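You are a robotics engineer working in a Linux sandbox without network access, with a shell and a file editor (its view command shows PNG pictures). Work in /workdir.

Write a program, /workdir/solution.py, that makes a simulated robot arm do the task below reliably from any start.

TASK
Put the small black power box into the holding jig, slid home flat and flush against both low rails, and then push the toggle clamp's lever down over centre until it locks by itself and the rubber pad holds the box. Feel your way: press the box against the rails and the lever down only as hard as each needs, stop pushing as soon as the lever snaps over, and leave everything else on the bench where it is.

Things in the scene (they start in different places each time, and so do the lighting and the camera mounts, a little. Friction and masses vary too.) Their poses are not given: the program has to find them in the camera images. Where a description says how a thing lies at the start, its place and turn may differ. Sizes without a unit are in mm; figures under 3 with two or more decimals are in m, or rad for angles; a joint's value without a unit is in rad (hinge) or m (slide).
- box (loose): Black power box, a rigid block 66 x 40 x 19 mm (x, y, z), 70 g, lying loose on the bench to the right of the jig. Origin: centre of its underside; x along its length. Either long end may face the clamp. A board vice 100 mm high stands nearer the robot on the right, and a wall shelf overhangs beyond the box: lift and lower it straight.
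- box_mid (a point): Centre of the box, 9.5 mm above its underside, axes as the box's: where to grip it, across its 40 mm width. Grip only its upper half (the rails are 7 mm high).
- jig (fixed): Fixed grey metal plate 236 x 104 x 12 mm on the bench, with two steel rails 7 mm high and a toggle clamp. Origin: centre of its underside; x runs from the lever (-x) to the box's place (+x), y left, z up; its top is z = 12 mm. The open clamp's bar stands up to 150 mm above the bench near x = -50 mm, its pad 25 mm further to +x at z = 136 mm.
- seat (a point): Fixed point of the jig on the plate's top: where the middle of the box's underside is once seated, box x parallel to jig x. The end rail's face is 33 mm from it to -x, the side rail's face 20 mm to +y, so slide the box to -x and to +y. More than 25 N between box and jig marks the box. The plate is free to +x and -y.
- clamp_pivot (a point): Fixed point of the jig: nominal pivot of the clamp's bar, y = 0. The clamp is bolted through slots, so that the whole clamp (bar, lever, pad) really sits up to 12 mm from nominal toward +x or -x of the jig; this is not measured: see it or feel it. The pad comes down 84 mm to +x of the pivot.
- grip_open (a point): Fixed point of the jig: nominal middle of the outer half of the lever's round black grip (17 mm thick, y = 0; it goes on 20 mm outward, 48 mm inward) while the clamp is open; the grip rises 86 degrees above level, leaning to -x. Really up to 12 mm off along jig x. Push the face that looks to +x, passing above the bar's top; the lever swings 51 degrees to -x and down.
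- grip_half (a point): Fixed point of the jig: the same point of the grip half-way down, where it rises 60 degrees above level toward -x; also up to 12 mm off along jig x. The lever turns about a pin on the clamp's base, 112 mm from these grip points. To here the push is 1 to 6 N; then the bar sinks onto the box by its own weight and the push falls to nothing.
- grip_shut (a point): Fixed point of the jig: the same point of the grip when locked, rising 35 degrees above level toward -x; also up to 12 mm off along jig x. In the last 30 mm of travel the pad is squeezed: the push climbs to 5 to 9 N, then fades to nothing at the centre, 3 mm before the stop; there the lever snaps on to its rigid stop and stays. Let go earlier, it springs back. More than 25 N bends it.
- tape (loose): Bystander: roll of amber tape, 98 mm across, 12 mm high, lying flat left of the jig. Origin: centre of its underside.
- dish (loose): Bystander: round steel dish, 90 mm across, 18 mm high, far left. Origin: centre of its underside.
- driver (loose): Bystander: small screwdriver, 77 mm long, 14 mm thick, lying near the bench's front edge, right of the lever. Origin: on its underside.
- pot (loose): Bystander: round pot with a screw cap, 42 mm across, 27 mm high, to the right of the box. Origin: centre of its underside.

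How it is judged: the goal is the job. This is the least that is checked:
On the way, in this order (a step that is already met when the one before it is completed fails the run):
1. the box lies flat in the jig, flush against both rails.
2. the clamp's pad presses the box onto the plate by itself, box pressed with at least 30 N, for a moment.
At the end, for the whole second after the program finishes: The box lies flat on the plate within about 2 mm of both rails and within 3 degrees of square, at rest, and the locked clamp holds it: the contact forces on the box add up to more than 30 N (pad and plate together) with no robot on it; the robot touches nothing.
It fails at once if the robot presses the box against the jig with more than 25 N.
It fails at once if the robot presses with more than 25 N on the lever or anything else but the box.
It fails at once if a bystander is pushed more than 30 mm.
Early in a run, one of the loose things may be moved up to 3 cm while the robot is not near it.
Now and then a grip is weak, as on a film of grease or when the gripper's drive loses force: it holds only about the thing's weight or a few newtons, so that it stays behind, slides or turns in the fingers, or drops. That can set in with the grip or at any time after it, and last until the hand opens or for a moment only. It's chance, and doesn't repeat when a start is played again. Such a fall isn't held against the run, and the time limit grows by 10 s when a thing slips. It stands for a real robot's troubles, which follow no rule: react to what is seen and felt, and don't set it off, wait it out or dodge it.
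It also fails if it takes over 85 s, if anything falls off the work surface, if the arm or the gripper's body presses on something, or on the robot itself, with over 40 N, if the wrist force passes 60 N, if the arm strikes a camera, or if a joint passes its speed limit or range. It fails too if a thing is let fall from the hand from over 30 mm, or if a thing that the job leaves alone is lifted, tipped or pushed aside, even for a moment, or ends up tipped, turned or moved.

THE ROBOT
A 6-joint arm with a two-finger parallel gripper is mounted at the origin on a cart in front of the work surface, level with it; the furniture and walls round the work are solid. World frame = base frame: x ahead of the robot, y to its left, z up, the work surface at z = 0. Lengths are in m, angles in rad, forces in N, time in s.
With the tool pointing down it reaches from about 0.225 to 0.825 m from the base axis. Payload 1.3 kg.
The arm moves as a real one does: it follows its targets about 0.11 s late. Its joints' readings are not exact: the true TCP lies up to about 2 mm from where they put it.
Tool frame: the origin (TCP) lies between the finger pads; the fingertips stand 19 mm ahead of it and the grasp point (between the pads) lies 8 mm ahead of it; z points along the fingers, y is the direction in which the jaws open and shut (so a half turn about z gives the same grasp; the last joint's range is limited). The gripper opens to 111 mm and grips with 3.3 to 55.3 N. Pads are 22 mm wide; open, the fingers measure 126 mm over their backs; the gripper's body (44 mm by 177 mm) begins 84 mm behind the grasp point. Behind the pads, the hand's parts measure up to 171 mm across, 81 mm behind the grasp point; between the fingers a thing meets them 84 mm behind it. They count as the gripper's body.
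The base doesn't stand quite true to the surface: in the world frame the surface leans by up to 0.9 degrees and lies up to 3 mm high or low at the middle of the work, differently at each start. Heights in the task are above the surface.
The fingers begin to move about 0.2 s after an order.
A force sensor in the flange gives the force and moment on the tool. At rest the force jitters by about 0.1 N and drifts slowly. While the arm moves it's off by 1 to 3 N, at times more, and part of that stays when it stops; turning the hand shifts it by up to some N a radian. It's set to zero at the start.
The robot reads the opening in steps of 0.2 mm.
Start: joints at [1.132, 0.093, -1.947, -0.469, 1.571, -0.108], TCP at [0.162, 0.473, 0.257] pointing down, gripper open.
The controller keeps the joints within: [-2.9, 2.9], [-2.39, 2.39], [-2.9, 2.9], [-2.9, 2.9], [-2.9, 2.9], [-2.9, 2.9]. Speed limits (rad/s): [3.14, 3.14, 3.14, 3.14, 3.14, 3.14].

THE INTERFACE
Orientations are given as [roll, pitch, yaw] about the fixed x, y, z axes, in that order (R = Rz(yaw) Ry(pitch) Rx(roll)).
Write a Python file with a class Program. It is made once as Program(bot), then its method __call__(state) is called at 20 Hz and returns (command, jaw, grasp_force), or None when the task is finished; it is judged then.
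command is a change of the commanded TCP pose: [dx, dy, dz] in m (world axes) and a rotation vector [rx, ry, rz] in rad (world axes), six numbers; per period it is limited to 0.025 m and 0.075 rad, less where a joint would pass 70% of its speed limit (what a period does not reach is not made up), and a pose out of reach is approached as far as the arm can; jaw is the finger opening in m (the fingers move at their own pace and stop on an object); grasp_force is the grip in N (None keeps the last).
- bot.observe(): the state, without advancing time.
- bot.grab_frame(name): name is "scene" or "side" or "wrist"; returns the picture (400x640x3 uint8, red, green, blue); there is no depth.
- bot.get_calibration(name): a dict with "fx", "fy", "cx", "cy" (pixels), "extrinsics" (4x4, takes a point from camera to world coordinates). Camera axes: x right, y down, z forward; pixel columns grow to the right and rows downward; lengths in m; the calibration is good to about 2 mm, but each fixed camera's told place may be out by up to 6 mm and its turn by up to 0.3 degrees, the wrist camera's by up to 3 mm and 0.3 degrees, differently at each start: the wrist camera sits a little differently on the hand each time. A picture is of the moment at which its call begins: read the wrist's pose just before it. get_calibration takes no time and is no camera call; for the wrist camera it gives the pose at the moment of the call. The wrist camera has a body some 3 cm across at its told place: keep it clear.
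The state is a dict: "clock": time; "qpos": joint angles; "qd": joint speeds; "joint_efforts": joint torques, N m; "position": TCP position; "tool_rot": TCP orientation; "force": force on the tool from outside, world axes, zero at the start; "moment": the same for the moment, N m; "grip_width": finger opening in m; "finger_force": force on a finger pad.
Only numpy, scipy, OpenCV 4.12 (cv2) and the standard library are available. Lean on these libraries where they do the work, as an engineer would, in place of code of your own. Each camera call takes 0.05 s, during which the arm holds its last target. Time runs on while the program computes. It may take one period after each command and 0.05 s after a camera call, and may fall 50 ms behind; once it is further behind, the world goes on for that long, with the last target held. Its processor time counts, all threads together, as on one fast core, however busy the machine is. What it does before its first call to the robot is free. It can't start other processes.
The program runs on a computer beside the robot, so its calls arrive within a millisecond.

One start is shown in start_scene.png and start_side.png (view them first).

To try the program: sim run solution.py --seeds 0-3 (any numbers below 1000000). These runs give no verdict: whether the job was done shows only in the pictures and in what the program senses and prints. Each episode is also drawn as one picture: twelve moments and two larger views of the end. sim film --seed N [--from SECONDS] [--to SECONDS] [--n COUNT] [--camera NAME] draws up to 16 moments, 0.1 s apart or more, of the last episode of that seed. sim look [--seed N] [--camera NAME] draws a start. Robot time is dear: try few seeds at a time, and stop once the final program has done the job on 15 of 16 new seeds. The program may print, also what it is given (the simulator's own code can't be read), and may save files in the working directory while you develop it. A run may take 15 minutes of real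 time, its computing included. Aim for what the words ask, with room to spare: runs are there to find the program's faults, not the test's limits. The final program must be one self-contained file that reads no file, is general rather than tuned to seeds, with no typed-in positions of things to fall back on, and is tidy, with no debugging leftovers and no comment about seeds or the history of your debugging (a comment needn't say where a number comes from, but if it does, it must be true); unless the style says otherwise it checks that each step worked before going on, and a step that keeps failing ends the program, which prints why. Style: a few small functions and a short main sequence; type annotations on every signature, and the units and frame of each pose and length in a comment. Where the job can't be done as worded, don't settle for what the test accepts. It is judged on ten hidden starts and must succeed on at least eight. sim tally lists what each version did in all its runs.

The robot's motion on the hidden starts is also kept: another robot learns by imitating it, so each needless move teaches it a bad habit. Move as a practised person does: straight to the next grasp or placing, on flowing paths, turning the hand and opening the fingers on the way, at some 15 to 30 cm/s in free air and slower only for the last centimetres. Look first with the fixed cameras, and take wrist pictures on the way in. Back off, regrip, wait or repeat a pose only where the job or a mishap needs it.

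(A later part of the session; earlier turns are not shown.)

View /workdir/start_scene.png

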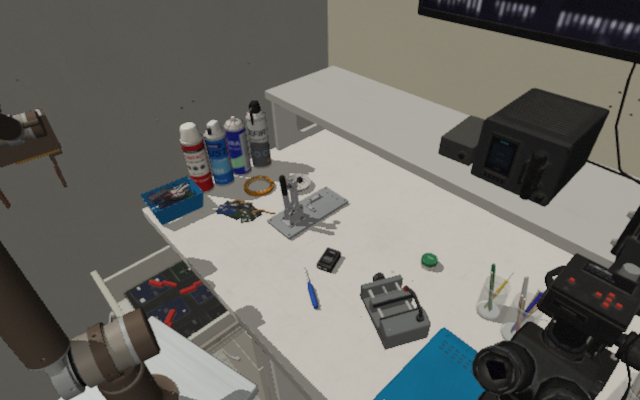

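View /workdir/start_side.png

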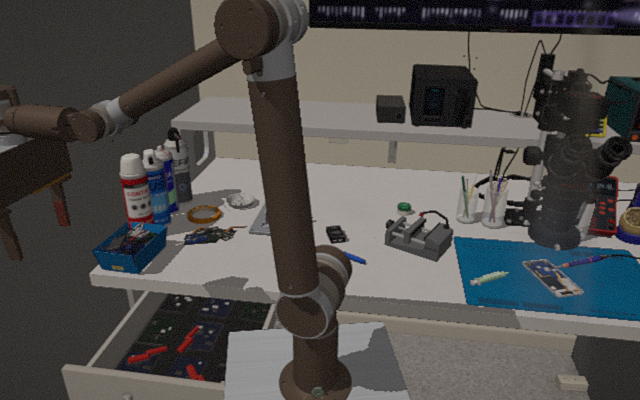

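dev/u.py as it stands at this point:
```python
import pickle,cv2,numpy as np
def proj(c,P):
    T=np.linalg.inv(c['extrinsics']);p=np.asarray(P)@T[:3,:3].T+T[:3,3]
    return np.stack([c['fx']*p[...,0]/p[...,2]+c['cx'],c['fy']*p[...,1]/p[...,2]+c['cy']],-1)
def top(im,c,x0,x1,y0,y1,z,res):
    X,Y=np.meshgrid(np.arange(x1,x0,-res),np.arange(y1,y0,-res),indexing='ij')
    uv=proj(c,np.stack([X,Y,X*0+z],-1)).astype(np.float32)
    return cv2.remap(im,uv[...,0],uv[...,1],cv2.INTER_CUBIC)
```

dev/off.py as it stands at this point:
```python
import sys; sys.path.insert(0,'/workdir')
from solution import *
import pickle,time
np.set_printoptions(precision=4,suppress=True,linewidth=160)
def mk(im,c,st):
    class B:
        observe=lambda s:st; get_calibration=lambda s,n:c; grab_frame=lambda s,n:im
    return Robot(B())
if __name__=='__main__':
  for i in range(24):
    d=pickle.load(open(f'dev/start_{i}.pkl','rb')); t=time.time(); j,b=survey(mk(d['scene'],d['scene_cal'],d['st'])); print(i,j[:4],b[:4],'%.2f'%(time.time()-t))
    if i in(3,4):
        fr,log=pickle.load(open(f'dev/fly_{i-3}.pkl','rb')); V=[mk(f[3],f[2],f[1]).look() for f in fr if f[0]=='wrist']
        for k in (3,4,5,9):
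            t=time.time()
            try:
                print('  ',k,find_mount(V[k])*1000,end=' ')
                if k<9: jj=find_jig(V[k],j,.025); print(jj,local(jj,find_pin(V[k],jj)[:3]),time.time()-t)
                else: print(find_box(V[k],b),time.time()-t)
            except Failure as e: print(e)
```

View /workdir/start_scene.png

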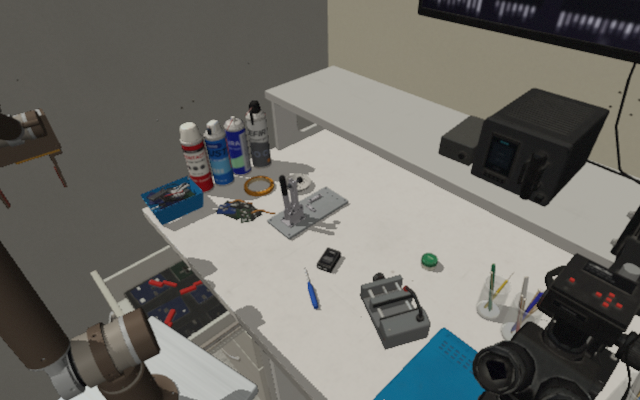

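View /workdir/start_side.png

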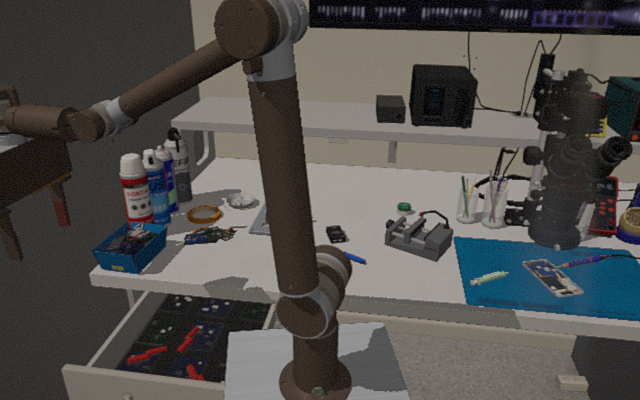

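```bash
cd /workdir && cat > dev/vice.py <<'E'
import sys; sys.path.insert(0,'dev')
from u import *
import glob
d=pickle.load(open('dev/start_0.pkl','rb')); print(d.keys()); print(d['wrist_cal']['extrinsics'][:3,3]-d['st']['position'] if 'wrist_cal' in d else '')
print(d['scene_cal']['extrinsics'][:3,3],d['side_cal']['extrinsics'][:3,3])
# wrist views that look at the vice
out=[]
for f in glob.glob('dev/run_*.pkl'):
    R=pickle.load(open(f,'rb'))
    for cam,t,v in R['views']:
        if cam=='wrist' and len(v)==5:
            out.append((np.hypot(v[2][0]-.55,v[2][1]+.26),f,v))
out.sort(key=lambda a:a[0])
ims=[]
for _,f,v in out[:4]:
    print(f,v[2],v[3])
    X,Y=np.meshgrid(np.arange(.70,.35,-.001),np.arange(-.10,-.45,-.001),indexing='ij')
    P=np.dstack([X,Y,X*0]); r=(P-v[2])@v[1].T; uv=(r[...,:2]/r[...,2:]).astype(np.float32)
    ims.append(cv2.cvtColor(np.uint8(np.clip(cv2.remap(v[0],uv,None,cv2.INTER_LINEAR),0,255)),cv2.COLOR_GRAY2BGR))
for n in('scene','side'): ims.append(top(d[n],d[n+'_cal'],.35,.70,-.45,-.10,0,.001)[...,::-1].copy())
ims=[cv2.resize(i[:350,:350],(490,490)) for i in ims]
for i in ims:
    for k in range(0,350,50):
        cv2.line(i,(0,int(k*1.4)),(490,int(k*1.4)),(0,0,255),1); cv2.line(i,(int(k*1.4),0),(int(k*1.4),490),(0,0,255),1)
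cv2.imwrite('dev/v.png',np.vstack([np.hstack(ims[:3]),np.hstack(ims[3:])]))
E
python3 dev/vice.py
```

View /workdir/dev/v.png

```text
dict_keys(['st', 'scene_cal', 'scene', 'side_cal', 'side', 'wrist_cal', 'wrist'])
[0.03393609 0.07535068 0.14628883]
[-0.07384547 -0.47751345  0.77127504] [-0.62213282  0.06768702  0.68051869]
dev/run_833ba7.pkl [ 0.61607738 -0.19470652  0.28881987] [ 0.53646701 -0.20274013  0.14120197  0.18357933 -0.00740605 -0.0021581 ]
dev/run_756e94.pkl [ 0.60926222 -0.17674169  0.28185003] [ 0.5291874  -0.16593562  0.1346301  -0.06227556 -0.00179158 -0.00774879]
dev/run_570184.pkl [ 0.64070616 -0.32505901  0.27539157] [ 0.56950915 -0.2837481   0.12900932 -0.45295621  0.00845551 -0.00651385]
dev/run_6a65d1.pkl [ 0.63141702 -0.15400578  0.24181229] [ 0.55020166 -0.13822182  0.09569463 -0.1030288   0.010634   -6.28052448]
```

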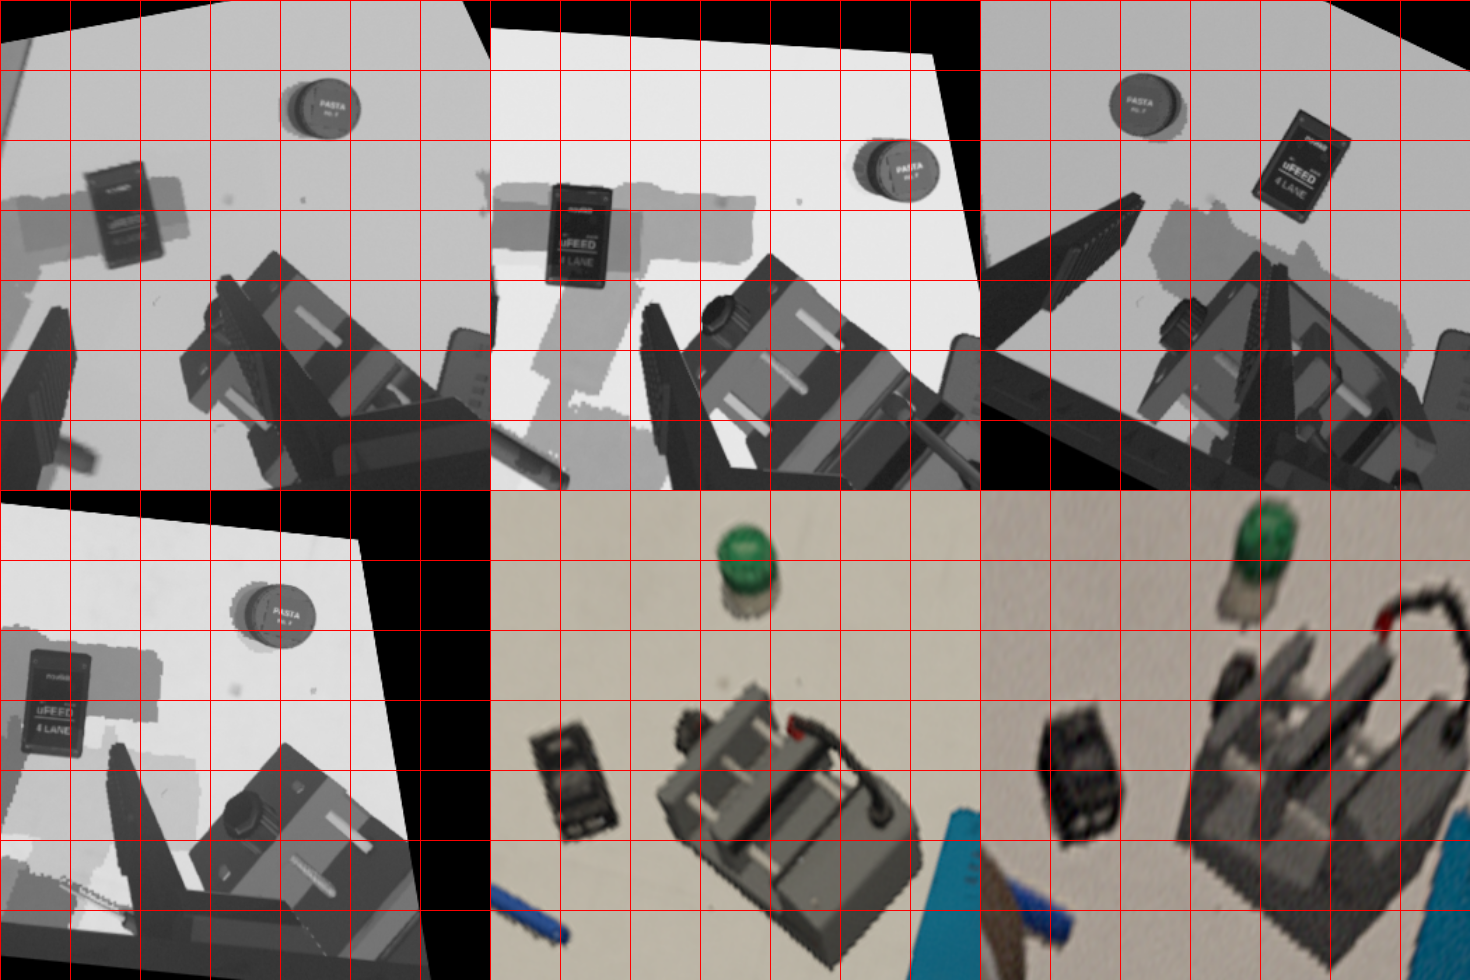

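```bash
cd /workdir && cat > dev/clear.py <<'E'
import sys; sys.path.insert(0,'dev')
from off import *
import glob
d0=pickle.load(open('dev/start_0.pkl','rb'))
items=[(f[-7:-4],cv2.imread(f)[...,::-1].copy(),d0['scene_cal']) for f in sorted(glob.glob('dev/looks/*.png'))]
for i in range(24):
    d=pickle.load(open(f'dev/start_{i}.pkl','rb')); items.append((f's{i}',d['scene'],d['scene_cal']))
out=[]
for n,im,c in items:
    if im.shape[:2]!=(400,640): im=cv2.resize(im,(640,400),interpolation=cv2.INTER_AREA)
    r=mk(im,c,d0['st']); j,b=survey(r); v=r.look('scene')
    X,Y=np.meshgrid(np.arange(.45,.75,.002),np.arange(-.38,-.05,.002)); uv=project(v,np.dstack([X,Y,X*0+.02])).astype(np.float32)
    p=cv2.remap(im,uv,None,cv2.INTER_LINEAR).astype(float); g=cv2.GaussianBlur(p[...,1]-np.maximum(p[...,0],p[...,2]),(0,0),6)
    k=g.argmax(); out.append((n,j,b,np.array([X.flat[k],Y.flat[k],0])))
pickle.dump(out,open('dev/lay.pkl','wb'))
for n,j,b,p in out:
    h=moved(b,z=GRIP_HEIGHT); l=local(b,p)
    if np.hypot(*l[:2])<.125 or overhang(h)>.03: print(n,'box',b[:2],'%.0f'%np.degrees(b[3]),'pot',p[:2],'local',(l[:2]*1000).round(),'over %.0f'%(1000*overhang(h)),'home over %.0f'%(1000*overhang(moved(j,*SEAT+[.004,0,0]))))
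print(np.sort([1000*overhang(moved(j,*SEAT+[.004,0,0])) for n,j,b,p in out]).round())
E
python3 dev/clear.py
```

```text
200 box [ 0.6731 -0.1474] 7 pot [ 0.654 -0.314] local [ -41. -163.] over 54 home over 0
202 box [ 0.6547 -0.2892] -15 pot [ 0.658 -0.372] local [ 25. -79.] over 75 home over 0
203 box [ 0.6991 -0.1664] -15 pot [ 0.614 -0.344] local [ -36. -194.] over 86 home over 43
208 box [ 0.6885 -0.0913] 22 pot [ 0.692 -0.282] local [ -70. -178.] over 50 home over 0
209 box [ 0.6793 -0.2094] 30 pot [ 0.664 -0.326] local [-72. -93.] over 86 home over 9
210 box [ 0.6895 -0.0943] -7 pot [ 0.682 -0.296] local [  19. -201.] over 58 home over 46
215 box [ 0.617 -0.257] 7 pot [ 0.602 -0.338] local [-25. -78.] over 26 home over 19
217 box [ 0.6825 -0.1473] 38 pot [ 0.594 -0.38 ] local [-212. -131.] over 87 home over 15
219 box [ 0.5843 -0.2075] -7 pot [ 0.676 -0.266] local [ 99. -46.] over 0 home over 0
221 box [ 0.6161 -0.237 ] -22 pot [ 0.672 -0.312] local [ 80. -48.] over 24 home over 47
224 box [ 0.6483 -0.1674] -15 pot [ 0.616 -0.32 ] local [   8. -156.] over 37 home over 0
227 box [ 0.5823 -0.2438] -22 pot [ 0.656 -0.34 ] local [105. -61.] over 0 home over 0
231 box [ 0.6576 -0.2292] -7 pot [ 0.602 -0.346] local [ -40. -123.] over 62 home over 3
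233 box [ 0.661 -0.172] 30 pot [ 0.654 -0.318] local [ -79. -123.] over 47 home over 33
234 box [ 0.6343 -0.2118] 38 pot [ 0.664 -0.32 ] local [ -42. -104.] over 38 home over 25
236 box [ 0.6097 -0.2982] -15 pot [ 0.622 -0.38 ] local [ 33. -76.] over 34 home over 0
237 box [ 0.6617 -0.1192] 45 pot [ 0.664 -0.288] local [-118. -121.] over 59 home over 0
238 box [ 0.647 -0.299] -15 pot [ 0.588 -0.38 ] local [-36. -94.] over 71 home over 49
241 box [ 0.5683 -0.2248] -30 pot [ 0.662 -0.298] local [118. -17.] over 0 home over 0
242 box [ 0.6243 -0.2584] -7 pot [ 0.614 -0.338] local [  0. -80.] over 38 home over 0
243 box [ 0.6878 -0.0749] -15 pot [ 0.598 -0.294] local [ -30. -235.] over 52 home over 9
245 box [ 0.6371 -0.307 ] 15 pot [ 0.666 -0.204] local [55. 92.] over 60 home over 7
246 box [ 0.6727 -0.1582] 30 pot [ 0.614 -0.33 ] local [-137. -119.] over 58 home over 0
247 box [ 0.6775 -0.1513] 7 pot [ 0.63  -0.322] local [ -69. -163.] over 60 home over 23
249 box [ 0.6491 -0.2064] 7 pot [ 0.63  -0.294] local [-30. -84.] over 46 home over 0
250 box [ 0.6361 -0.2298] -7 pot [ 0.592 -0.334] local [ -30. -109.] over 42 home over 10
256 box [ 0.642 -0.305] -7 pot [ 0.6  -0.38] local [-32. -80.] over 67 home over 8
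258 box [ 0.6681 -0.2424] -7 pot [ 0.678 -0.32 ] local [ 20. -76.] over 76 home over 38
259 box [ 0.6007 -0.2362] -7 pot [ 0.582 -0.316] local [ -8. -82.] over 9 home over 1
274 box [ 0.6837 -0.1892] 7 pot [ 0.652 -0.38 ] local [ -56. -185.] over 77 home over 66
276 box [ 0.6248 -0.2519] -7 pot [ 0.6  -0.33] local [-14. -81.] over 36 home over 0
277 box [ 0.6531 -0.2664] -7 pot [ 0.606 -0.328] local [-39. -67.] over 68 home over 0
278 box [ 0.6925 -0.1613] -15 pot [ 0.626 -0.356] local [ -14. -205.] over 79 home over 41
279 box [ 0.5781 -0.1894] 15 pot [ 0.576 -0.266] local [-22. -73.] over 0 home over 18
s1 box [ 0.5997 -0.2439] 15 pot [ 0.61  -0.318] local [ -9. -74.] over 0 home over 0
s2 box [ 0.5512 -0.2109] 22 pot [ 0.612 -0.3  ] local [  22. -106.] over 0 home over 0
s5 box [ 0.5881 -0.194 ] 7 pot [ 0.602 -0.304] local [  -1. -111.] over 0 home over 5
s8 box [ 0.6871 -0.1334] 22 pot [ 0.652 -0.312] local [-101. -152.] over 62 home over 0
s16 box [ 0.6593 -0.1868] -7 pot [ 0.608 -0.334] local [ -32. -153.] over 53 home over 8
s23 box [ 0.6711 -0.1454] 7 pot [ 0.634 -0.294] local [ -56. -142.] over 51 home over 26
[ 0.  0.  0.  0.  0.  0.  0.  0.  0.  0.  0.  0.  0.  0.  0.  0.  0.  0.  0.  0.  0.  0.  0.  0.  0.  0.  0.  0.  0.  0.  0.  0.  0.  0.  0.  0.  0.  0.  0.
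  0.  0.  0.  0.  0.  0.  1.  2.  2.  2.  3.  3.  5.  7.  7.  8.  8.  8.  9.  9.  9.  9.  9.  9. 10. 10. 10. 11. 12. 12. 13. 15. 15. 17. 18. 18. 18. 19. 19.
 19. 19. 20. 22. 23. 24. 25. 25. 25. 26. 28. 30. 31. 31. 33. 33. 34. 37. 38. 41. 43. 46. 47. 49. 50. 66.]
```

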